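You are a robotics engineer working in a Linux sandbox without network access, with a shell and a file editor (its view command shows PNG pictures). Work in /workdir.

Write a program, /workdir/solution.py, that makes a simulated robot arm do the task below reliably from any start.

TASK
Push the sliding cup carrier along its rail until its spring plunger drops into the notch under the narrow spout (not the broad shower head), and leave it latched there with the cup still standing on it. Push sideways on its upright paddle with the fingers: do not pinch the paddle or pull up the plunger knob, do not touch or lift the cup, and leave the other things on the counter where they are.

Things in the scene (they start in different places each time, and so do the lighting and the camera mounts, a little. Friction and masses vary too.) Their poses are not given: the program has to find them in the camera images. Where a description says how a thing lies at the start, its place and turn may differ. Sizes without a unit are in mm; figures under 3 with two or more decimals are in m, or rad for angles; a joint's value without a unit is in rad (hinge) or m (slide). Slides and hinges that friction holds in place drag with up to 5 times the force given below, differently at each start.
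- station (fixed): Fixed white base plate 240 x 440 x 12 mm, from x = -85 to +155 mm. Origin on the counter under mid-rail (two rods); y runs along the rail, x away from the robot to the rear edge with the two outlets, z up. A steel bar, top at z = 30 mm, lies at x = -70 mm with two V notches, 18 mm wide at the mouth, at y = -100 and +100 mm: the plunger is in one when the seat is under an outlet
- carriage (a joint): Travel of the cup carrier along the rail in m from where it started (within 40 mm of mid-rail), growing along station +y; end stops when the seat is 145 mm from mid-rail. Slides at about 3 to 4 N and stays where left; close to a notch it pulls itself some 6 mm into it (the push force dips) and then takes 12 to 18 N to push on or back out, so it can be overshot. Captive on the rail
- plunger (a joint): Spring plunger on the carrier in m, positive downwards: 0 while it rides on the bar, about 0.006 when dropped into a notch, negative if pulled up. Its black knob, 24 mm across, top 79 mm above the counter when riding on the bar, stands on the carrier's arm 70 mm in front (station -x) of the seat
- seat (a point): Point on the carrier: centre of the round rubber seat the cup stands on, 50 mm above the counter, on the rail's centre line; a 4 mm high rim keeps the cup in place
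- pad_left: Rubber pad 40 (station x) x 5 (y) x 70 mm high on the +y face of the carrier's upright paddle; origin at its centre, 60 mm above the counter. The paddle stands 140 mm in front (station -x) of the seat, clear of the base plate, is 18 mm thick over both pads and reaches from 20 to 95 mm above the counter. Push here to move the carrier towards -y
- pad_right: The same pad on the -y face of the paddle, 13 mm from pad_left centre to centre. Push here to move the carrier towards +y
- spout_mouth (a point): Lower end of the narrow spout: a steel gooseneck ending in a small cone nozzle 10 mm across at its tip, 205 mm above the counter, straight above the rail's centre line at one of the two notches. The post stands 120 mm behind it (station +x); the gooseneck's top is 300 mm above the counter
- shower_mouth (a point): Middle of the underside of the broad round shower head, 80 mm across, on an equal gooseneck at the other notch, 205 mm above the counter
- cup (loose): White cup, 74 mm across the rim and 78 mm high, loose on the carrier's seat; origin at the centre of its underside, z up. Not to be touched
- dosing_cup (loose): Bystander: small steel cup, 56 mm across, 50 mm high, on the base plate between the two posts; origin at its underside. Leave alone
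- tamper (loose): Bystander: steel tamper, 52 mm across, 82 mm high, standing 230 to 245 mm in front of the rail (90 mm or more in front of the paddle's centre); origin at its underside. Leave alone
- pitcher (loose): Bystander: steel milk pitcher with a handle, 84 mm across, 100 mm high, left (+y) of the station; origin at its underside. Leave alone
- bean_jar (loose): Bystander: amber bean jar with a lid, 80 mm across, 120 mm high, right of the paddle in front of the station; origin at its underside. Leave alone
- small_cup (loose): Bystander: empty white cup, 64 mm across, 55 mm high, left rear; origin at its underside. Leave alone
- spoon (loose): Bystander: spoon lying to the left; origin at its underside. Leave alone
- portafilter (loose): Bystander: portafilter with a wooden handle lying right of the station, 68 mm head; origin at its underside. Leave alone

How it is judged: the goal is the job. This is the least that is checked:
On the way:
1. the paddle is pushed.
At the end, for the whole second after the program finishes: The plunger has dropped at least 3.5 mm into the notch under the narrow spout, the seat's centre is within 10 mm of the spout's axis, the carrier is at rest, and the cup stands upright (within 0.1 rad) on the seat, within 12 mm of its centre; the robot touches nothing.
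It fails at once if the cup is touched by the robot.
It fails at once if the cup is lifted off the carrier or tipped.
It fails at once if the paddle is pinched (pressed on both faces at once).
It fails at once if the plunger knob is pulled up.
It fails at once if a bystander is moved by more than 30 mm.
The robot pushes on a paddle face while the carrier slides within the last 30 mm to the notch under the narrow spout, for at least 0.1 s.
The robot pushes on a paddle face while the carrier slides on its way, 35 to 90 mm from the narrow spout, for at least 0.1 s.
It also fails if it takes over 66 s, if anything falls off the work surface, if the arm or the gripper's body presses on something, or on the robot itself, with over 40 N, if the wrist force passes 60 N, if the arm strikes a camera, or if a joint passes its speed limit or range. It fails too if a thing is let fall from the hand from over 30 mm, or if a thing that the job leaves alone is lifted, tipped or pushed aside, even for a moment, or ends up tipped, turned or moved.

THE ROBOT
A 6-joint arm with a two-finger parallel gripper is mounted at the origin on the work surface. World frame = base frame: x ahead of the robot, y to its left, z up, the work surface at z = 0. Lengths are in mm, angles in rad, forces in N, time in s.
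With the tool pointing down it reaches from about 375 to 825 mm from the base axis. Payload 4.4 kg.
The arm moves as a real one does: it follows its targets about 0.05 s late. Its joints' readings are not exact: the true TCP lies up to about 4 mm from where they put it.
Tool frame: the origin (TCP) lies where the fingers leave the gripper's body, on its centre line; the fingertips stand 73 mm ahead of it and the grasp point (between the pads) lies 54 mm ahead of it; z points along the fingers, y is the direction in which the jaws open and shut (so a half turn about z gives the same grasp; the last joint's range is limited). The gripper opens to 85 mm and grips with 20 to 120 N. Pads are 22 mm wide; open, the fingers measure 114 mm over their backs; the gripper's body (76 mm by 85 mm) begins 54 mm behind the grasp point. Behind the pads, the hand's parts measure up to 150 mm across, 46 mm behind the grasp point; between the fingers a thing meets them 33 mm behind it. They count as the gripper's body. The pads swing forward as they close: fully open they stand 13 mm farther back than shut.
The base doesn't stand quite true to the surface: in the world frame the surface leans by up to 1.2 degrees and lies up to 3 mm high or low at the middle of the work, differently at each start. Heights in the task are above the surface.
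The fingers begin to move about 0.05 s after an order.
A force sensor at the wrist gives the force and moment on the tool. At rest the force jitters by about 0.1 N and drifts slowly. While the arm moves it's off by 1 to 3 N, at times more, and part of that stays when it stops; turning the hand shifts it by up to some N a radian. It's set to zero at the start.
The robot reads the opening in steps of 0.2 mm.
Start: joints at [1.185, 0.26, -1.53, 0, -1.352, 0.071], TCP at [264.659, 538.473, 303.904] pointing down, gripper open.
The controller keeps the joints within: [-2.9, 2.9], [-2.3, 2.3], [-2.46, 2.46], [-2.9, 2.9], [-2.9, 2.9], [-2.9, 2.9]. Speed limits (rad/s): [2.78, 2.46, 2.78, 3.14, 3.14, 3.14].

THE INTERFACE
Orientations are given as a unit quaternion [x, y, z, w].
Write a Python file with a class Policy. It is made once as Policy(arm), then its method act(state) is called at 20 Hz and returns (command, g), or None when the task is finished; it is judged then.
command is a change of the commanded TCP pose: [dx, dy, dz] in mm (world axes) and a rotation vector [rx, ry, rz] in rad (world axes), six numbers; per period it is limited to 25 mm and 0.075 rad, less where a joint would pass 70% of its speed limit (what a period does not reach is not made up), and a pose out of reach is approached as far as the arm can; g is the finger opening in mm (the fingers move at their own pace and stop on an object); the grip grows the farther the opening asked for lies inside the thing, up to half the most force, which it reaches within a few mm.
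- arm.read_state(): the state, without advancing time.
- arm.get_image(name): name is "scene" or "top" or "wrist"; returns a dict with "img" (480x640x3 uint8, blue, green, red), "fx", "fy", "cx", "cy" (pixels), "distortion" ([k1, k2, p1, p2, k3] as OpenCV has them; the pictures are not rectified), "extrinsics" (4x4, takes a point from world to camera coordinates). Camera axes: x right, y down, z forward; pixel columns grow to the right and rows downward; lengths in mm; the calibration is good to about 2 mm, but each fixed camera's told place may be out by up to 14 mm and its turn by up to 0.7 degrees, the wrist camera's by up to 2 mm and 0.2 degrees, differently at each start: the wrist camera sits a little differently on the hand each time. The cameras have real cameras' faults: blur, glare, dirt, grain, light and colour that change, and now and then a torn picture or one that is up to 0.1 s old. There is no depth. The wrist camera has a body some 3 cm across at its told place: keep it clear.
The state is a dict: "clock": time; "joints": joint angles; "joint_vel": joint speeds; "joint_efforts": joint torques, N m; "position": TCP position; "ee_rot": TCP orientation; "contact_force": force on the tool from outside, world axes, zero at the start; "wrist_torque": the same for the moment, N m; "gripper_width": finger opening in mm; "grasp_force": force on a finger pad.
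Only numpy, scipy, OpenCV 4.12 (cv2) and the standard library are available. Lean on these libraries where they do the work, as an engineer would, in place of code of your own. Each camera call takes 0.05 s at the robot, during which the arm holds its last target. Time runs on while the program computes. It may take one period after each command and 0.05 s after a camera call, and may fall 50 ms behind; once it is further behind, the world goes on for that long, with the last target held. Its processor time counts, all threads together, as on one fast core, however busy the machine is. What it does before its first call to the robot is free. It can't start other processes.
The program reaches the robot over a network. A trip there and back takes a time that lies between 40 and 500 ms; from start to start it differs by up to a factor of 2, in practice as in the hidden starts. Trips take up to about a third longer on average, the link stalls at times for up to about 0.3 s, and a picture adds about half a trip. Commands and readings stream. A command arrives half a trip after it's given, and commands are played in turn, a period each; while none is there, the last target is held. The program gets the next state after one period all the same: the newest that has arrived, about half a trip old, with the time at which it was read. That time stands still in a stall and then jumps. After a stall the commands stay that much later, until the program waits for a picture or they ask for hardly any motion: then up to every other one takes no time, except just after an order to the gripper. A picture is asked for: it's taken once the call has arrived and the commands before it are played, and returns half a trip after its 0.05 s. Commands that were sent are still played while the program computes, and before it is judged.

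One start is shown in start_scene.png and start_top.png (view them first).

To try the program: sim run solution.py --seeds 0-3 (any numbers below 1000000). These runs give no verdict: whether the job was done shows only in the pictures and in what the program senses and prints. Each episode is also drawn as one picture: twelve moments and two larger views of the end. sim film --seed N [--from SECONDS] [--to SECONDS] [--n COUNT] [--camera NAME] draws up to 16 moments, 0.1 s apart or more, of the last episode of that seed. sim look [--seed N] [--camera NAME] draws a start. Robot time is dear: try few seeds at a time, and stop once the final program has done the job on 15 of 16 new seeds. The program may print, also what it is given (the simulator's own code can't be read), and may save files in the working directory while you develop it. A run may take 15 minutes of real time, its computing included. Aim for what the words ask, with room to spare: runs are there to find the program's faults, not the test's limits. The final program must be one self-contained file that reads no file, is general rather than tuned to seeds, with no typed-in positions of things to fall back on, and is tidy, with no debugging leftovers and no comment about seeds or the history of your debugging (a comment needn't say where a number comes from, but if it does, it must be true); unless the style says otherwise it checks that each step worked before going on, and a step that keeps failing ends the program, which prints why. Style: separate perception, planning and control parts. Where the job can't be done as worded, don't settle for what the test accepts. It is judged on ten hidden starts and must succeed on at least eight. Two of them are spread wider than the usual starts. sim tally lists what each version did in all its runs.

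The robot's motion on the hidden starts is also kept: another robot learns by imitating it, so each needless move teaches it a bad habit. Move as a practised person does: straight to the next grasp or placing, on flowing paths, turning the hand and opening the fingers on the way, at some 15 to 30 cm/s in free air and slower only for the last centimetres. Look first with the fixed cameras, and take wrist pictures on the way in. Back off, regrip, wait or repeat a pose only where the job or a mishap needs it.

View /workdir/start_scene.png

View /workdir/start_top.png

```bash
cd /workdir; ls -la; sim --help; sim run --help; sim look --help; nproc; python3 -V
```

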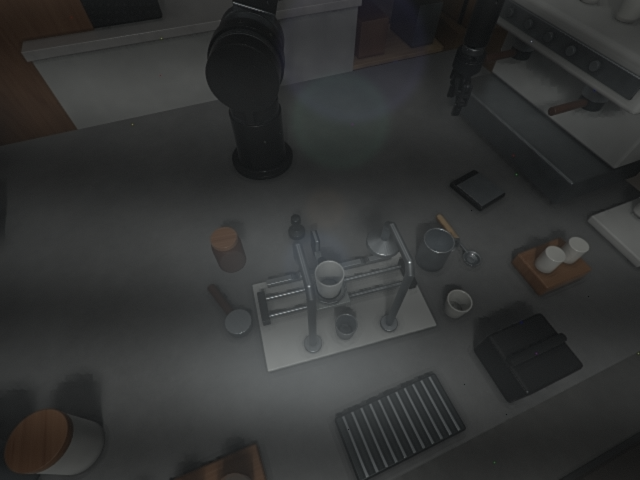

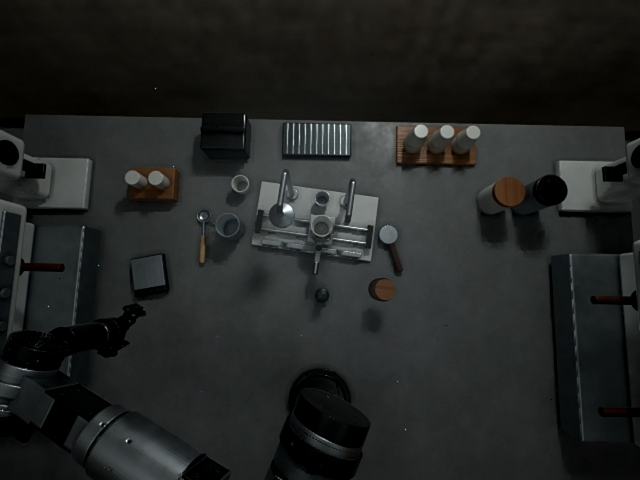

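```text
total 620
drwxr-xr-x  3 agent agent   4096 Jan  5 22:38 .
drwxr-xr-x 23 root  root    4096 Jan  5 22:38 ..
drwxr-xr-x  2 agent agent   4096 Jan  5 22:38 pics
-rw-r--r--  1 agent agent 292653 Jan  1  1970 start_scene.png
-rw-r--r--  1 agent agent 327168 Jan  1  1970 start_top.png
usage: sim [-h] {run,look,film,tally} ...

positional arguments:
  {run,look,film,tally}

options:
  -h, --help            show this help message and exit
usage: sim run [-h] [--seeds SEEDS] [--film] program

positional arguments:
  program

options:
  -h, --help     show this help message and exit
  --seeds SEEDS
  --film
usage: sim look [-h] [--seed SEED] [--camera CAMERA]

options:
  -h, --help       show this help message and exit
  --seed SEED
  --camera CAMERA
4
Python 3.13.15
```

```bash
cd /workdir; sim look --seed 1; sim look --seed 1 --camera wrist; sim look --seed 2 --camera top; ls -la pics; sim film --help; sim tally
```

```text
picture: /workdir/pics/look_1.png
picture: /workdir/pics/look_2.png
picture: /workdir/pics/look_3.png
total 1200
drwxr-xr-x 2 agent agent   4096 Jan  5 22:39 .
drwxr-xr-x 3 agent agent   4096 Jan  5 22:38 ..
-rw-r--r-- 1 agent agent 335008 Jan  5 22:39 look_1.png
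-rw-r--r-- 1 agent agent 386664 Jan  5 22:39 look_2.png
-rw-r--r-- 1 agent agent 494659 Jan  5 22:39 look_3.png
usage: sim film [-h] [--seed SEED] [--from START] [--to STOP] [--n N]
                [--camera CAMERA]

options:
  -h, --help       show this help message and exit
  --seed SEED
  --from START
  --to STOP
  --n N
  --camera CAMERA
no runs yet
```

View /workdir/pics/look_1.png

View /workdir/pics/look_2.png

View /workdir/pics/look_3.png

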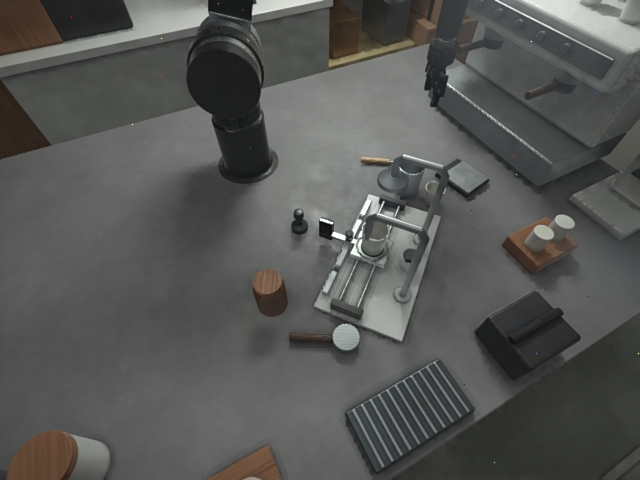

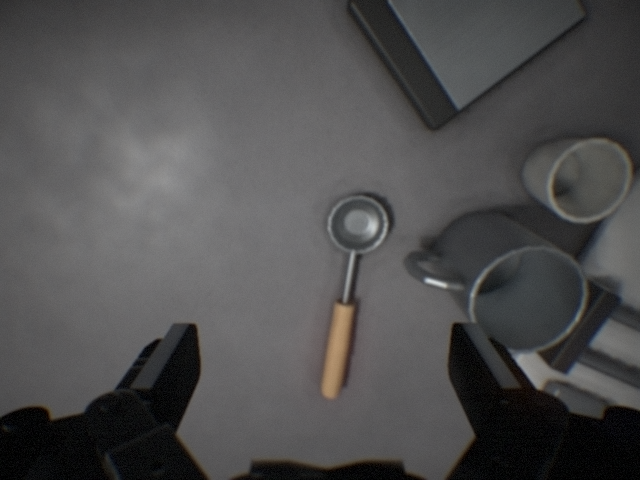

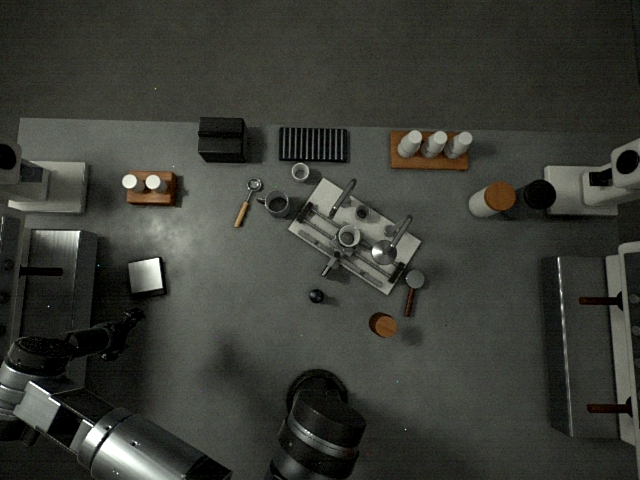

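```bash
cd /workdir; mkdir -p data dev; cat > dev/cap.py <<'E'
import pickle, time, os, numpy as np
class Policy:
    def __init__(s, arm): s.arm=arm
    def act(s, st):
        d={'state':st}
        for k,n in [('top','top'),('scene','scene'),('wrist','wrist'),('top2','top')]:
            d[k]=s.arm.get_image(n); print(k, s.arm.read_state()['clock'])
        i=len([f for f in os.listdir('/workdir/data') if f.startswith('cap')])
        fn='/workdir/data/cap_%d.pkl'%(time.time()*1000)
        pickle.dump(d,open(fn,'wb')); print(fn)
        if i==0:
            print(st)
            for k in ['top','scene','wrist']: print({a:b for a,b in d[k].items() if a!='img'})
        return None
E
time sim run dev/cap.py --seeds 0-1; ls data
```

```text
seed 0: ran (2.48 s)
  peaks (forces smoothed over 0.04 s; joint_speed as a share of its limit): {'wrist_N': 0.04, 'joint_speed': 0.0}
  printed:
    top 0.2
    scene 0.5333
    wrist 0.8083
    top2 1.0917
    /workdir/data/cap_1799213934314.pkl
    {'clock': 0.0, 'joints': array([ 1.18518907e+00,  2.60504907e-01, -1.53042306e+00,  8.19248703e-05,
           -1.35169737e+00,  7.12690253e-02]), 'joint_vel': array([ 0.00071847, -0.00052535, -0.00171436, -0.00043994, -0.00110131,
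           -0.00032516]), 'joint_efforts': array([-4.59499129e-02, -5.68812591e+01,  4.64984344e+01, -1.36209880e+00,
           -5.46985576e-02,  1.96241425e-02]), 'position': array([264.5553682 , 538.26307839, 303.33458815]), 'ee_rot': array([ 8.48844160e-01,  5.28642907e-01, -4.41265790e-04,  2.71093107e-04]), 'contact_force': array([0., 0., 0.]), 'wrist_torque': array([-7.07645476e-05, -9.95679792e-04,  6.02297061e-04]), 'grasp_force': 0.0, 'gripper_width': 85.37599999999999}
    {'fx': 349.21333333333337, 'fy': 349.21333333333337, 'cx': 317.3733333333333, 'cy': 245.17999999999998, 'distortion': array([0., 0., 0., 0., 0.]), 'extrinsics': array([[-1.30258203e-02, -9.99867778e-01, -9.73424392e-03,
             1.45951268e+01],
           [-9.93393655e-01,  1.40502881e-02, -1.13893084e-01,
             5.56078108e+02],
           [ 1.14014794e-01,  8.18638530e-03, -9.93445323e-01,
             1.22167434e+03],
           [ 0.00000000e+00,  0.00000000e+00,  0.00000000e+00,
             1.00000000e+00]])}
    {'fx': 349.34666666666664, 'fy': 349.34666666666664, 'cx': 323.38000000000005, 'cy': 243.48666666666668, 'distortion': array([0., 0., 0., 0., 0.]), 'extrinsics': array([[ 4.19426697e-01,  9.07645295e-01,  1.61636810e-02,
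            -2.40831706e+02],
           [ 7.54614873e-01, -3.38702506e-01, -5.61993777e-01,
            -3.08572269e+02],
           [-5.04616328e-01,  2.47912548e-01, -8.26983513e-01,
             1.27966226e+03],
           [ 0.00000000e+00,  0.00000000e+00,  0.00000000e+00,
             1.00000000e+00]])}
    {'fx': 432.4, 'fy': 432.2, 'cx': 320.5, 'cy': 239.9, 'distortion': array([-0.028 ,  0.0185,  0.    ,  0.    ,  0.    ]), 'extrinsics': array([[ 8.97613276e-01, -4.40783385e-01, -6.44056779e-04,
             1.51878867e+00],
           [-4.18894545e-01, -8.53491656e-01,  3.09966697e-01,
             5.29966734e+02],
           [-1.37177867e-01, -2.77960430e-01, -9.50747197e-01,
             5.65410922e+02],
           [ 0.00000000e+00,  0.00000000e+00,  0.00000000e+00,
             1.00000000e+00]])}
seed 1: ran (2.94 s)
  peaks (forces smoothed over 0.04 s; joint_speed as a share of its limit): {'wrist_N': 0.04, 'joint_speed': 0.0}
  printed:
    top 0.275
    scene 0.7083
    wrist 1.1083
    top2 1.5333
    /workdir/data/cap_1799213934354.pkl
2 run
cap_1799213934314.pkl
cap_1799213934354.pkl

real	0m6.488s
user	0m0.031s
sys	0m0.018s
```

```bash
cd /workdir; sim run dev/cap.py --seeds 2-23 > dev/cap.log; grep -E "^seed|pkl" dev/cap.log | paste - - | awk '{gsub(":","",$2); print "mv",$NF,"data/s"$2".pkl"}' | sh; mv data/cap_1799213934314.pkl data/s0.pkl; mv data/cap_1799213934354.pkl data/s1.pkl; ls data; grep -E " top " dev/cap.log | xargs
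cat > dev/mont.py <<'E'
import pickle,cv2,numpy as np
for cam,(x0,y0,w,h) in {'top':(200,130,240,220),'scene':(200,130,300,275)}.items():
  for b in range(2):
    T=[]
    for s in range(12*b,12*b+12):
        im=pickle.load(open(f'data/s{s}.pkl','rb'))[cam]['img'][y0:y0+h,x0:x0+w]
        p=np.percentile(im,99.5)
        im=cv2.resize(cv2.convertScaleAbs(im,alpha=255/p),(480,440),interpolation=cv2.INTER_CUBIC)
        cv2.putText(im,f'{s} {p:.0f}',(5,20),0,.7,(0,255,255),2);T.append(im)
    cv2.imwrite(f'pics/m_{cam}{b}.png',np.vstack([np.hstack(T[i:i+4]) for i in range(0,12,4)]))
E
python3 dev/mont.py
```

View /workdir/pics/m_top0.png

View /workdir/pics/m_top1.png

View /workdir/pics/m_scene0.png

```text
s0.pkl
s1.pkl
s10.pkl
s11.pkl
s12.pkl
s13.pkl
s14.pkl
s15.pkl
s16.pkl
s17.pkl
s18.pkl
s19.pkl
s2.pkl
s20.pkl
s21.pkl
s22.pkl
s23.pkl
s3.pkl
s4.pkl
s5.pkl
s6.pkl
s7.pkl
s8.pkl
s9.pkl
top 0.25 top 0.275 top 0.225 top 0.3917 top 0.2583 top 0.3 top 0.35 top 0.2917 top 0.1833 top 0.2417 top 0.275 top 0.275 top 0.275 top 0.2083 top 0.25 top 0.2167 top 0.3333 top 0.275 top 0.2167 top 0.25 top 0.2083 top 0.225
```

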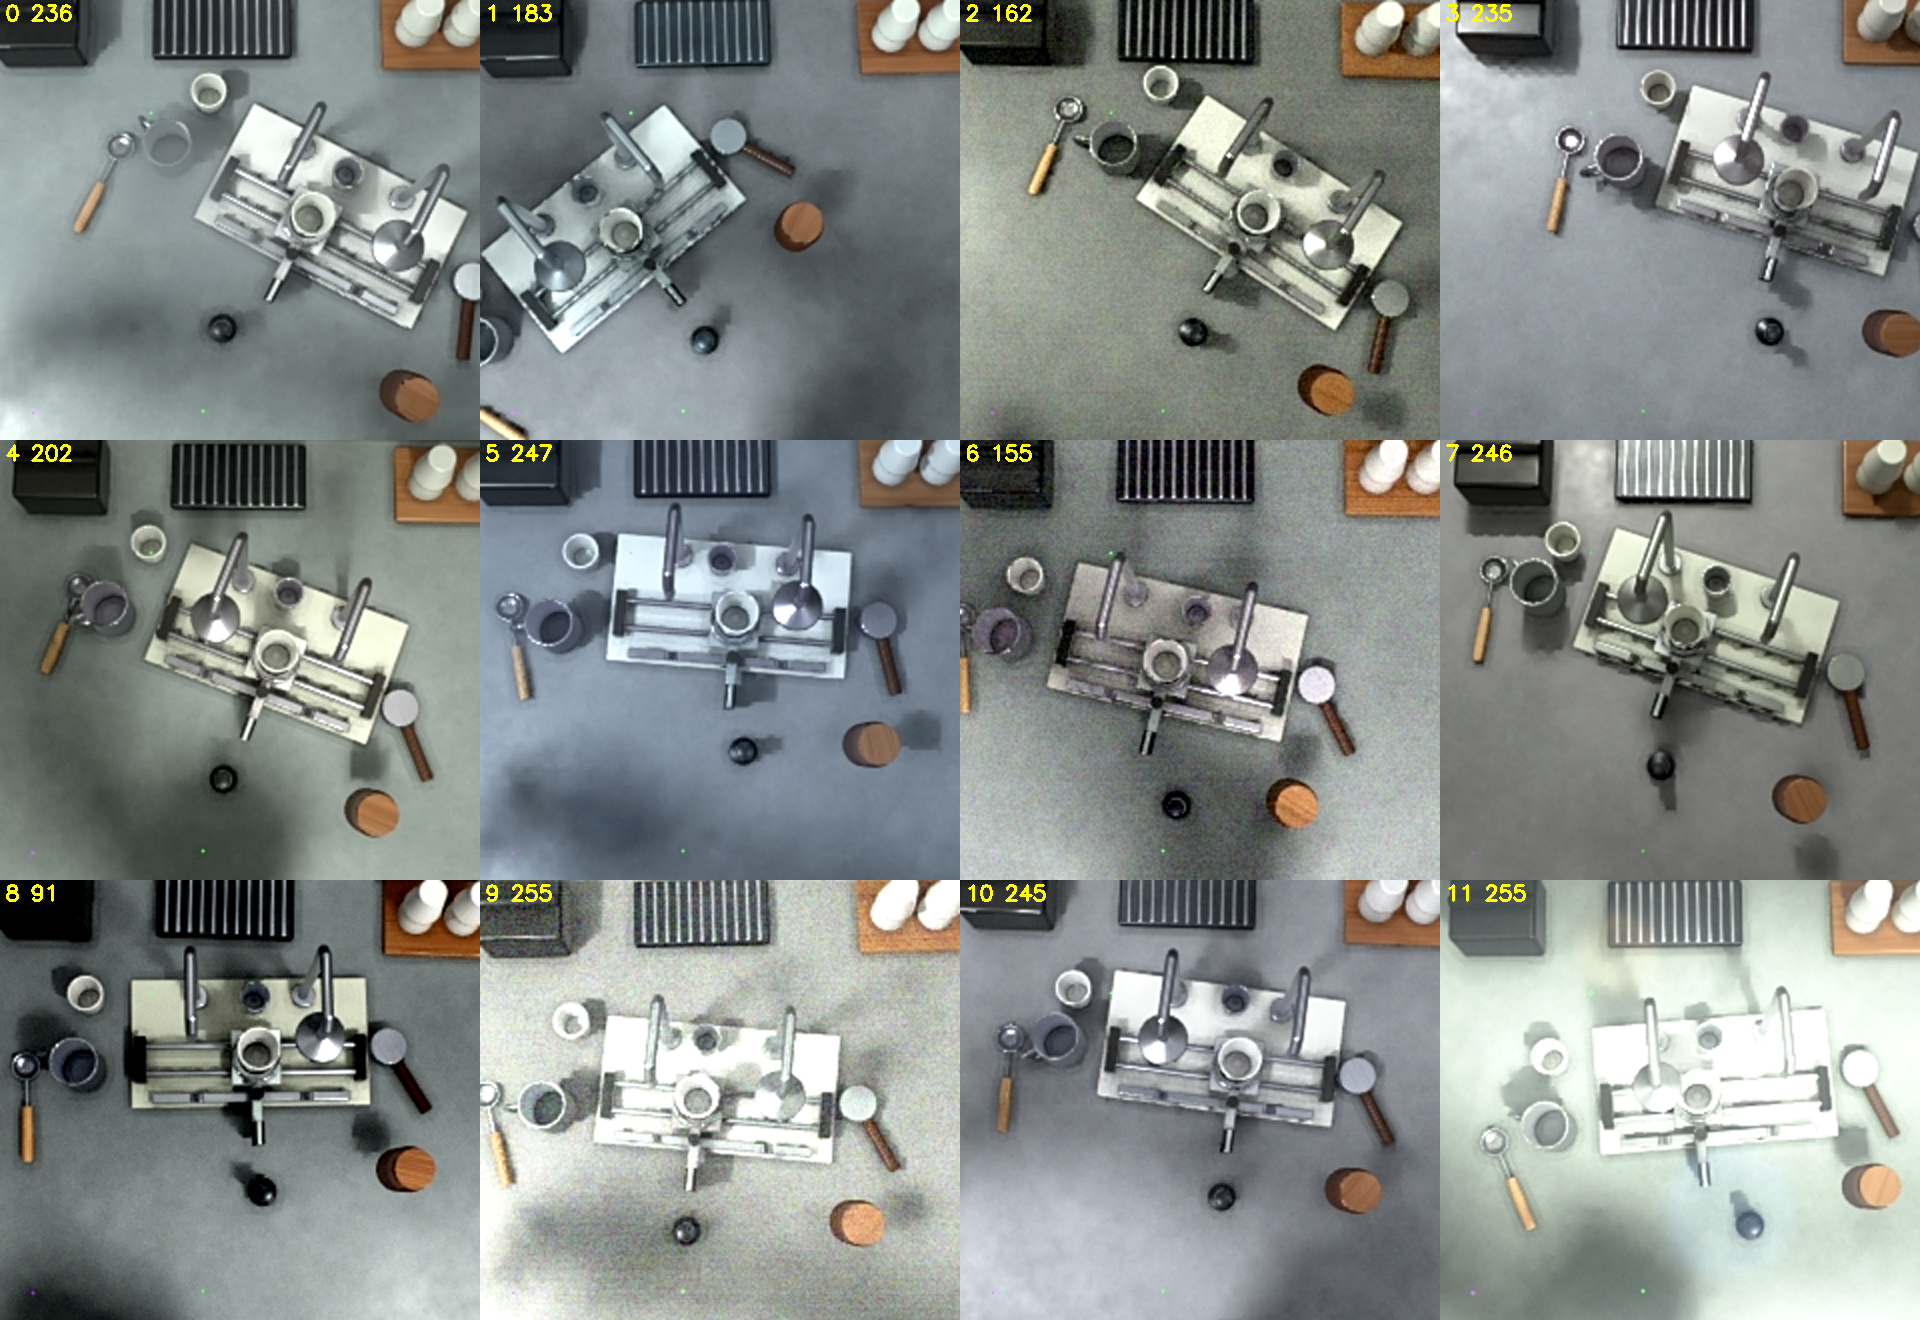

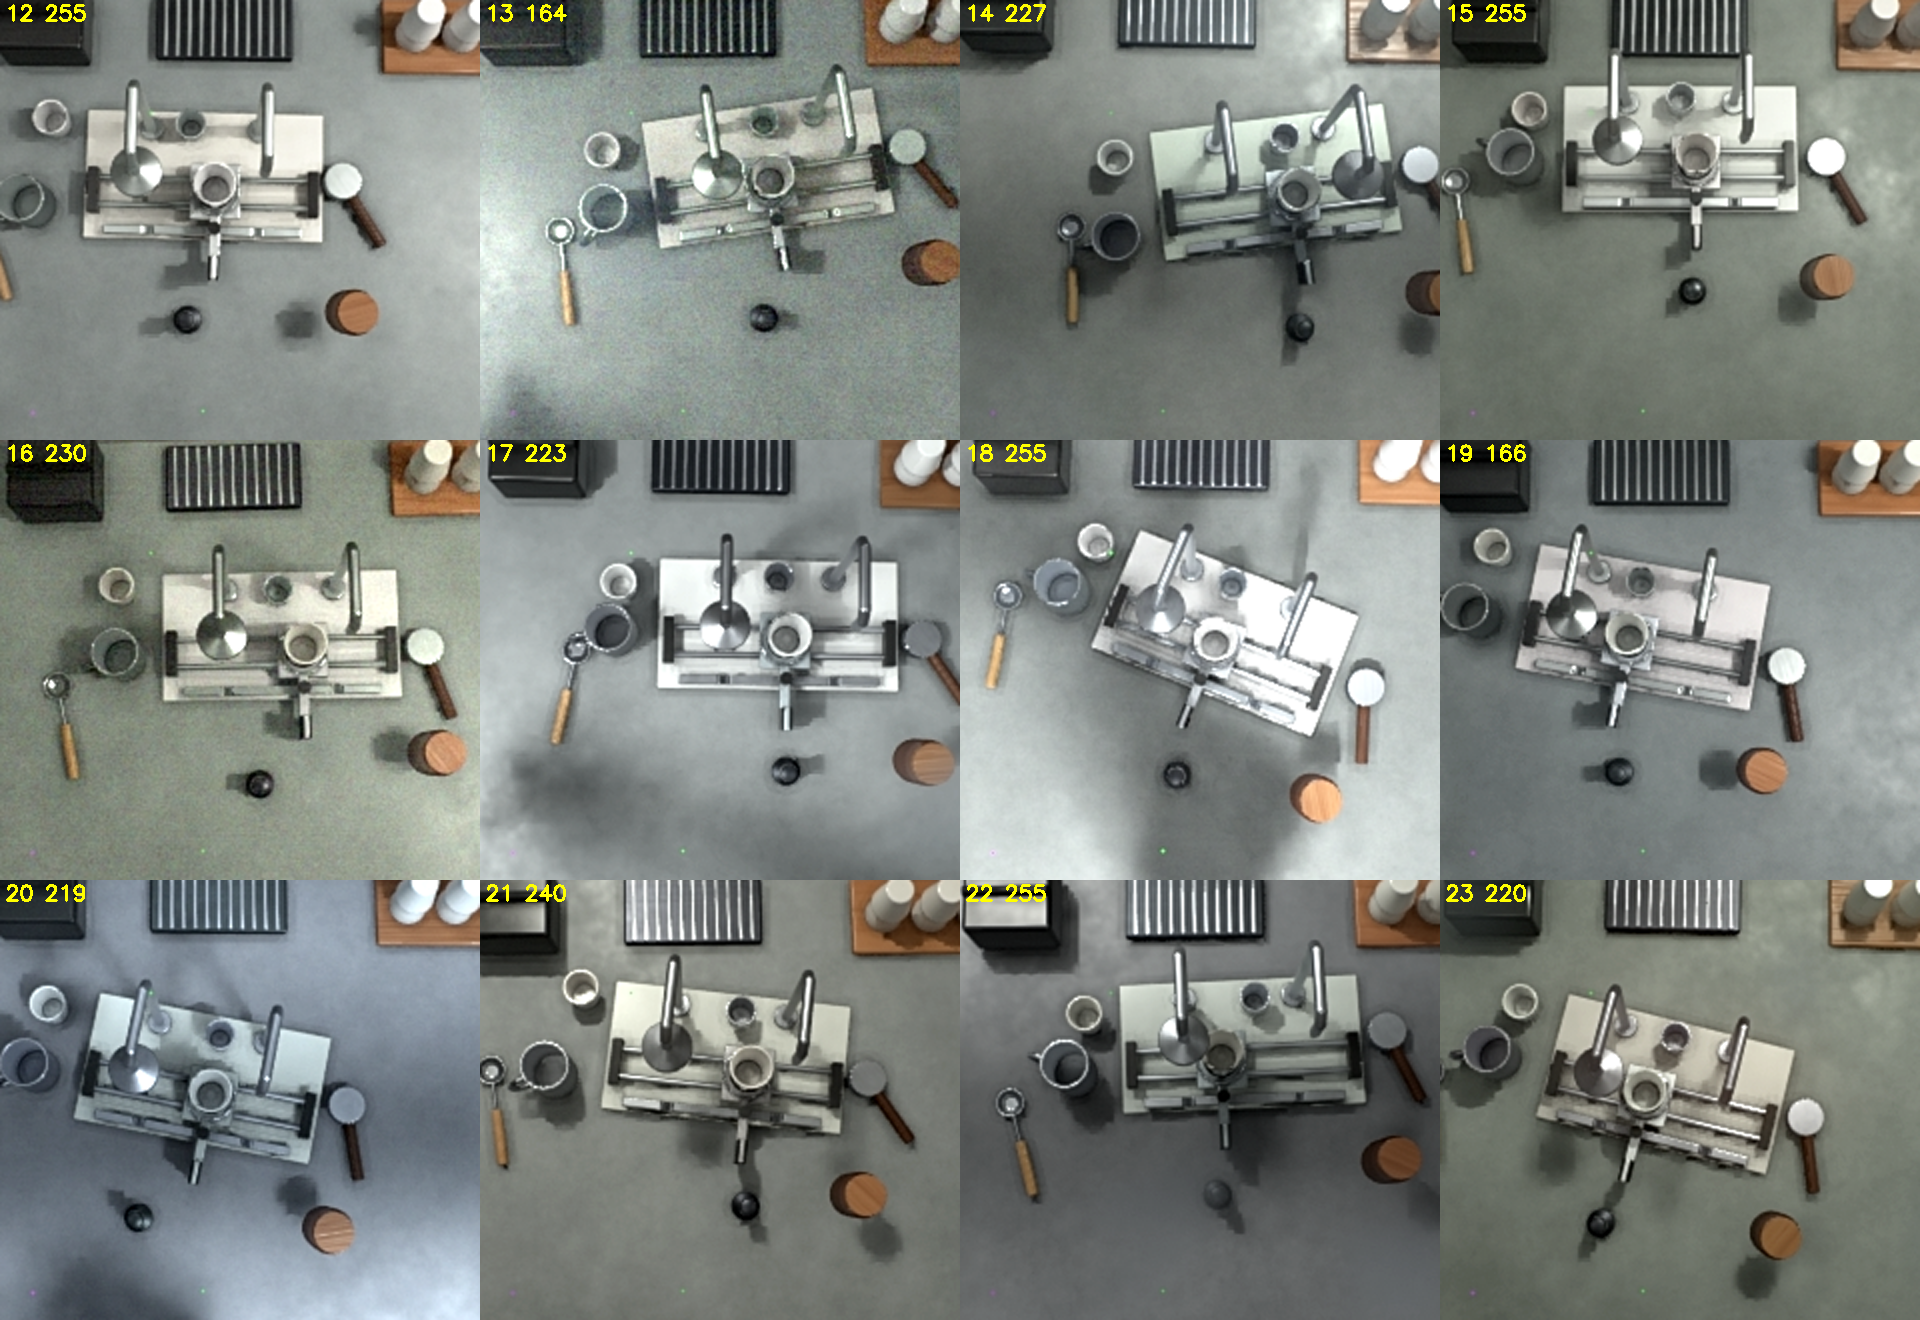

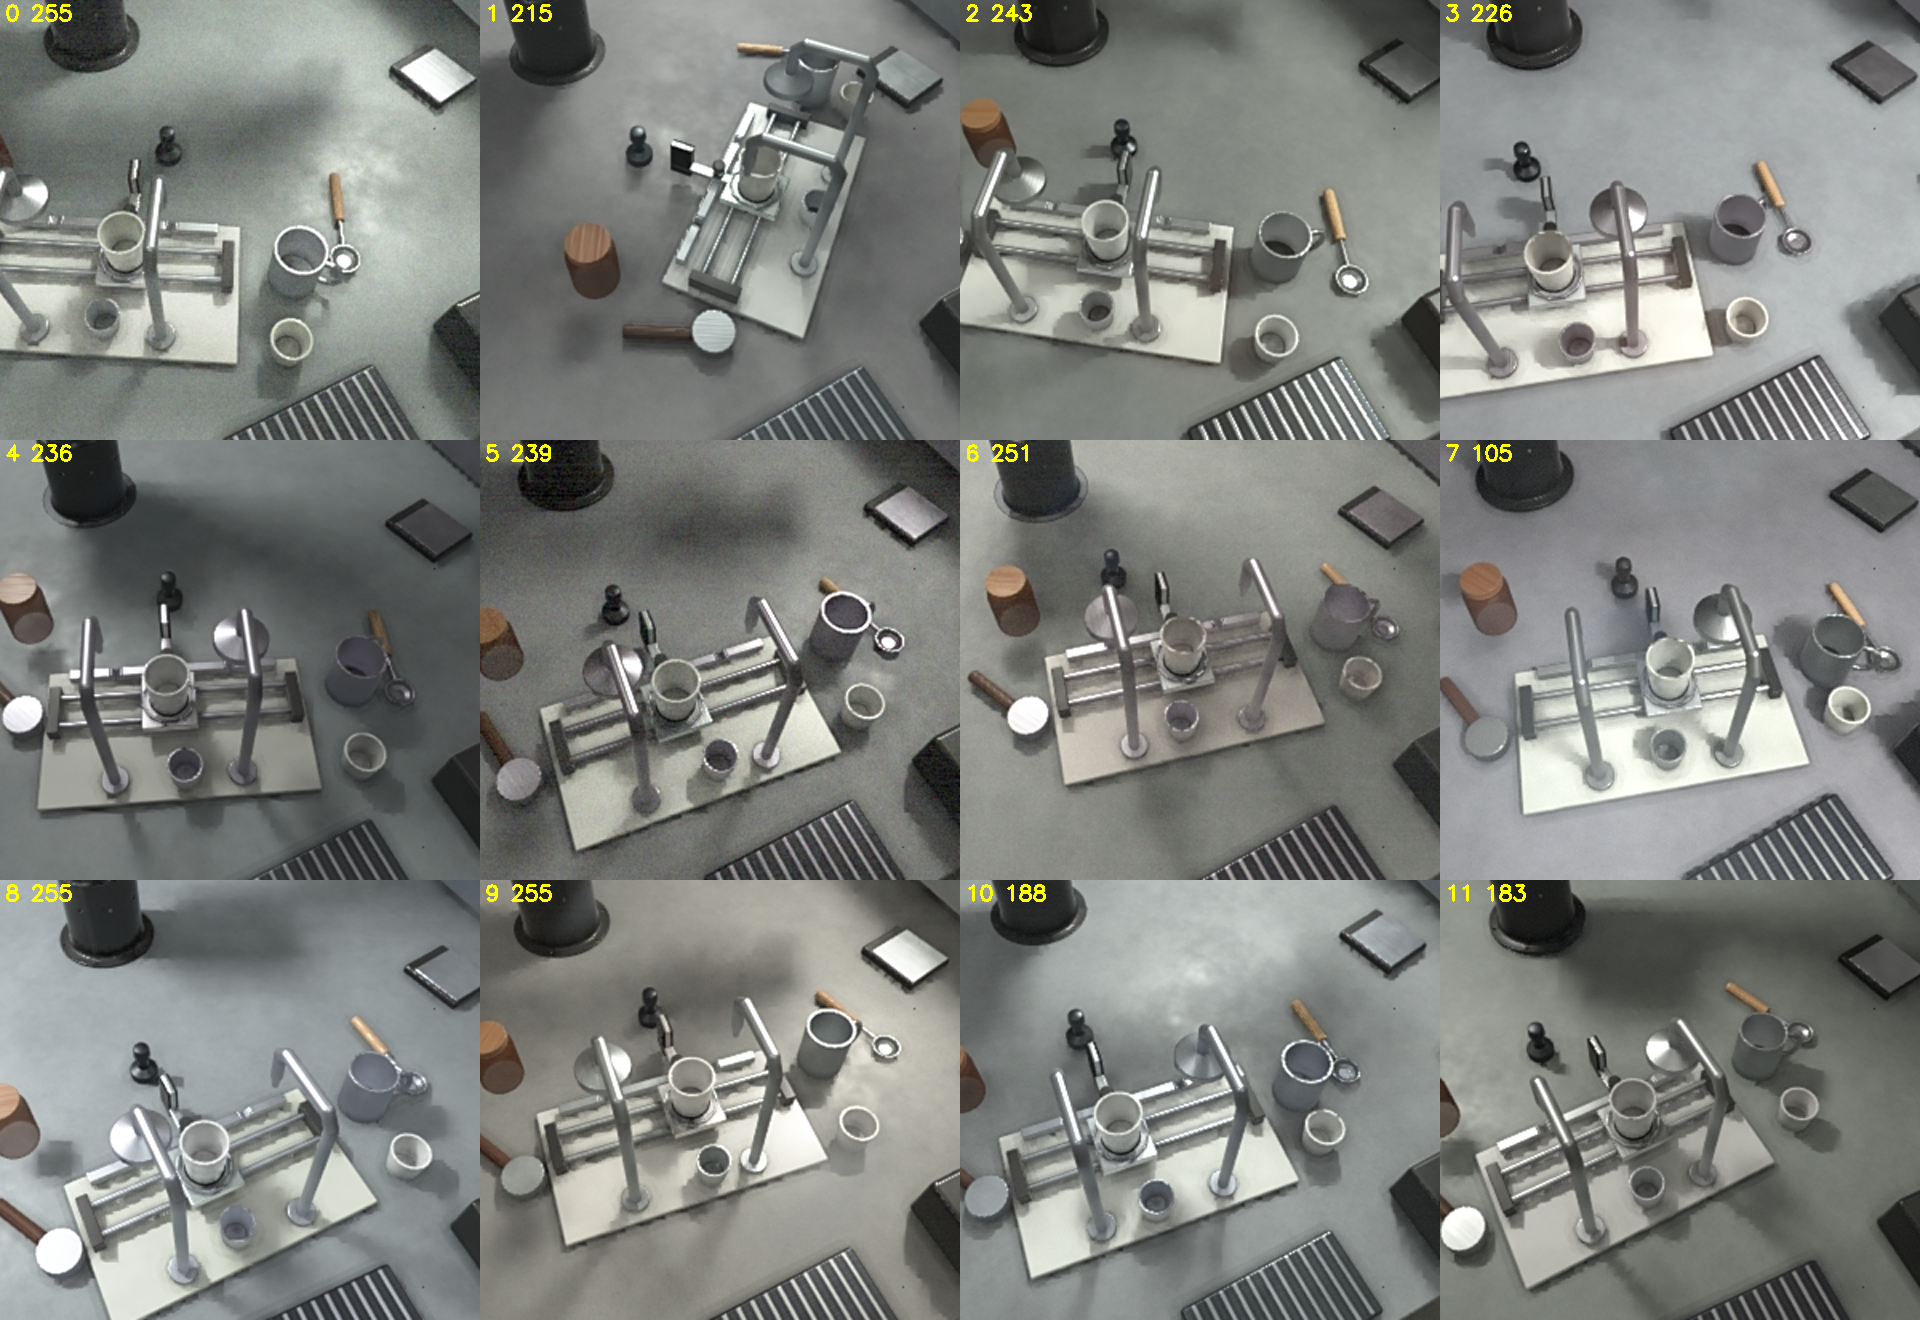

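```bash
cd /workdir; cat > dev/coarse.py <<'E'
import numpy as np, cv2, pickle, time
from scipy.spatial.transform import Rotation as Rot
def proj(p,P):
    E=p['extrinsics'];c=P@E[:3,:3].T+E[:3,3];u=c[...,:2]/c[...,2:];r=(u**2).sum(-1,keepdims=True);k=p['distortion']
    return u*(1+k[0]*r+k[1]*r*r)*[p['fx'],p['fy']]+[p['cx'],p['cy']]
def coarse(p):
    xs=np.arange(200,1050,4.);ys=np.arange(-600,600,4.)
    X,Y=np.meshgrid(xs,ys);uv=proj(p,np.dstack([X,Y,X*0+12])).astype('f4')
    g=cv2.GaussianBlur(np.log(p['img'].astype('f4').mean(2)+10),(0,0),.8)
    r=cv2.remap(g,uv,None,1,borderMode=1)
    G=np.dstack([cv2.Sobel(r,-1,1,0),cv2.Sobel(r,-1,0,1)])/8
    G/=np.linalg.norm(G,axis=2,keepdims=True)+.03
    best=(-1,)
    for a in np.radians(np.arange(-75,76,2)):
        R=np.array([[np.cos(a),-np.sin(a)],[np.sin(a),np.cos(a)]])
        m=np.zeros((135,135),'u1');cv2.fillConvexPoly(m,np.int32((np.array([[-120,-220],[120,-220],[120,220],[-120,220]])@R.T/4+67)*16),255,16,4)
        m=m.astype('f4');T=np.dstack([cv2.Sobel(m,-1,1,0),cv2.Sobel(m,-1,0,1)]);T/=np.linalg.norm(T,axis=2).sum()
        _,v,_,l=cv2.minMaxLoc(cv2.matchTemplate(G,T,cv2.TM_CCORR))
        if v>best[0]: best=(v,*(np.array([xs[l[0]+67],ys[l[1]+67]])-R[:,0]*35),a)
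    return best
class Policy:
    def __init__(s,arm): s.arm=arm;s.g=s.run()
    def act(s,st): s.st=st;return next(s.g,None)
    def run(s):
        d={k:s.arm.get_image(k) for k in('top','scene')}
        _,x,y,a=(np.array(coarse(d['top']))+coarse(d['scene']))/2;d['pose']=(x,y,a);d['w']=[]
        S=Rot.from_euler('z',a);p=s.st['position'].copy();r=Rot.from_quat(s.st['ee_rot'])
        R=S*Rot.from_euler('xz',[np.pi,np.pi/2])
        for q,n in[((-160,250,290),40),((-150,60,270),25),((-150,-50,250),20),((-145,-100,200),20),((-145,60,200),20)]:
            P=S.apply(q)+[x,y,0];t=np.linspace(0,1,n+1);rv=(R*r.inv()).as_rotvec()
            for k in np.diff(3*t*t-2*t**3): yield np.r_[(P-p)*k,rv*k],0
            for k in range(3): yield np.zeros(6),0
            p,r=P,R;d['w'].append(s.arm.get_image('wrist'));print(P,s.arm.read_state()['position'],s.arm.read_state()['joints'])
        pickle.dump(d,open('/workdir/data/w_%d.pkl'%(abs(a)*100),'wb'))
if __name__=='__main__':
    np.set_printoptions(precision=2,suppress=True)
    for s in range(24):
        d=pickle.load(open(f'data/s{s}.pkl','rb'));t=time.time()
        print(s,np.array(coarse(d['top'])),np.array(coarse(d['scene'])),round(time.time()-t,2))
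E
python3 dev/coarse.py
```

```text
0 [   0.49  557.39 -147.03   -0.51] [   0.51  536.81 -148.11   -0.47] 0.74
1 [  0.6  532.8  197.97   0.68] [  0.43 548.8  177.97   0.68] 0.76
2 [   0.64  574.65 -108.94   -0.58] [   0.36  554.65 -104.94   -0.58] 0.7
3 [   0.36  670.19 -186.94   -0.26] [   0.31  701.05 -206.17   -0.05] 0.8
4 [  0.32 558.32 123.78   1.17] [  0.47 571.32 -31.46  -0.37] 0.71
5 [  0.48 629.26 -15.73  -0.12] [  0.4  629.13 -20.95  -0.09] 0.67
6 [  0.43 557.9   43.87  -0.23] [  0.49 561.9   51.87  -0.23] 0.6
7 [  0.34 610.53  -9.77  -0.3 ] [  0.4  606.53  26.23  -0.3 ] 0.63
8 [  0.44 645.05 -33.83   0.05] [  0.29 725.13   7.05  -0.09] 0.65
9 [  0.52 577.26  16.27  -0.12] [  0.51 553.26  20.27  -0.12] 0.71
10 [  0.44 609.26 -35.73  -0.12] [  0.45 617.26   0.27  -0.12] 0.72
11 [  0.32 557.13  -7.05   0.09] [  0.42 565.13 -15.05   0.09] 0.75
12 [  0.4  621.01  72.61  -0.02] [  0.29 621.01  68.61  -0.02] 0.78
13 [  0.43 641.43 -73.48   0.16] [  0.35 621.43 -77.48   0.16] 0.8
14 [   0.37  713.13 -115.05    0.09] [   0.34  697.05 -134.17   -0.05] 0.69
15 [  0.39 665.01  31.39   0.02] [  0.38 661.01  27.39   0.02] 0.74
16 [  0.53 589.01 -63.39  -0.02] [  0.29 725.01 -52.61   0.02] 0.67
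17 [  0.5  577.01 -67.39  -0.02] [  0.43 601.01 -76.61   0.02] 0.72
18 [  0.48 575.32   0.54  -0.37] [  0.45 575.32  -3.46  -0.37] 0.66
19 [  0.38 617.64  86.68  -0.19] [  0.36 701.01  60.61  -0.02] 0.64
20 [  0.6  561.64  50.68  -0.19] [  0.41 565.9   59.87  -0.23] 0.63
21 [  0.41 709.13 -20.95  -0.09] [  0.39 621.26 -23.73  -0.12] 0.59
22 [  0.48 705.05 -57.83   0.05] [  0.47 625.05 -41.83   0.05] 0.61
23 [  0.34 553.9   31.87  -0.23] [  0.3  478.94  78.19   1.31] 0.64
```

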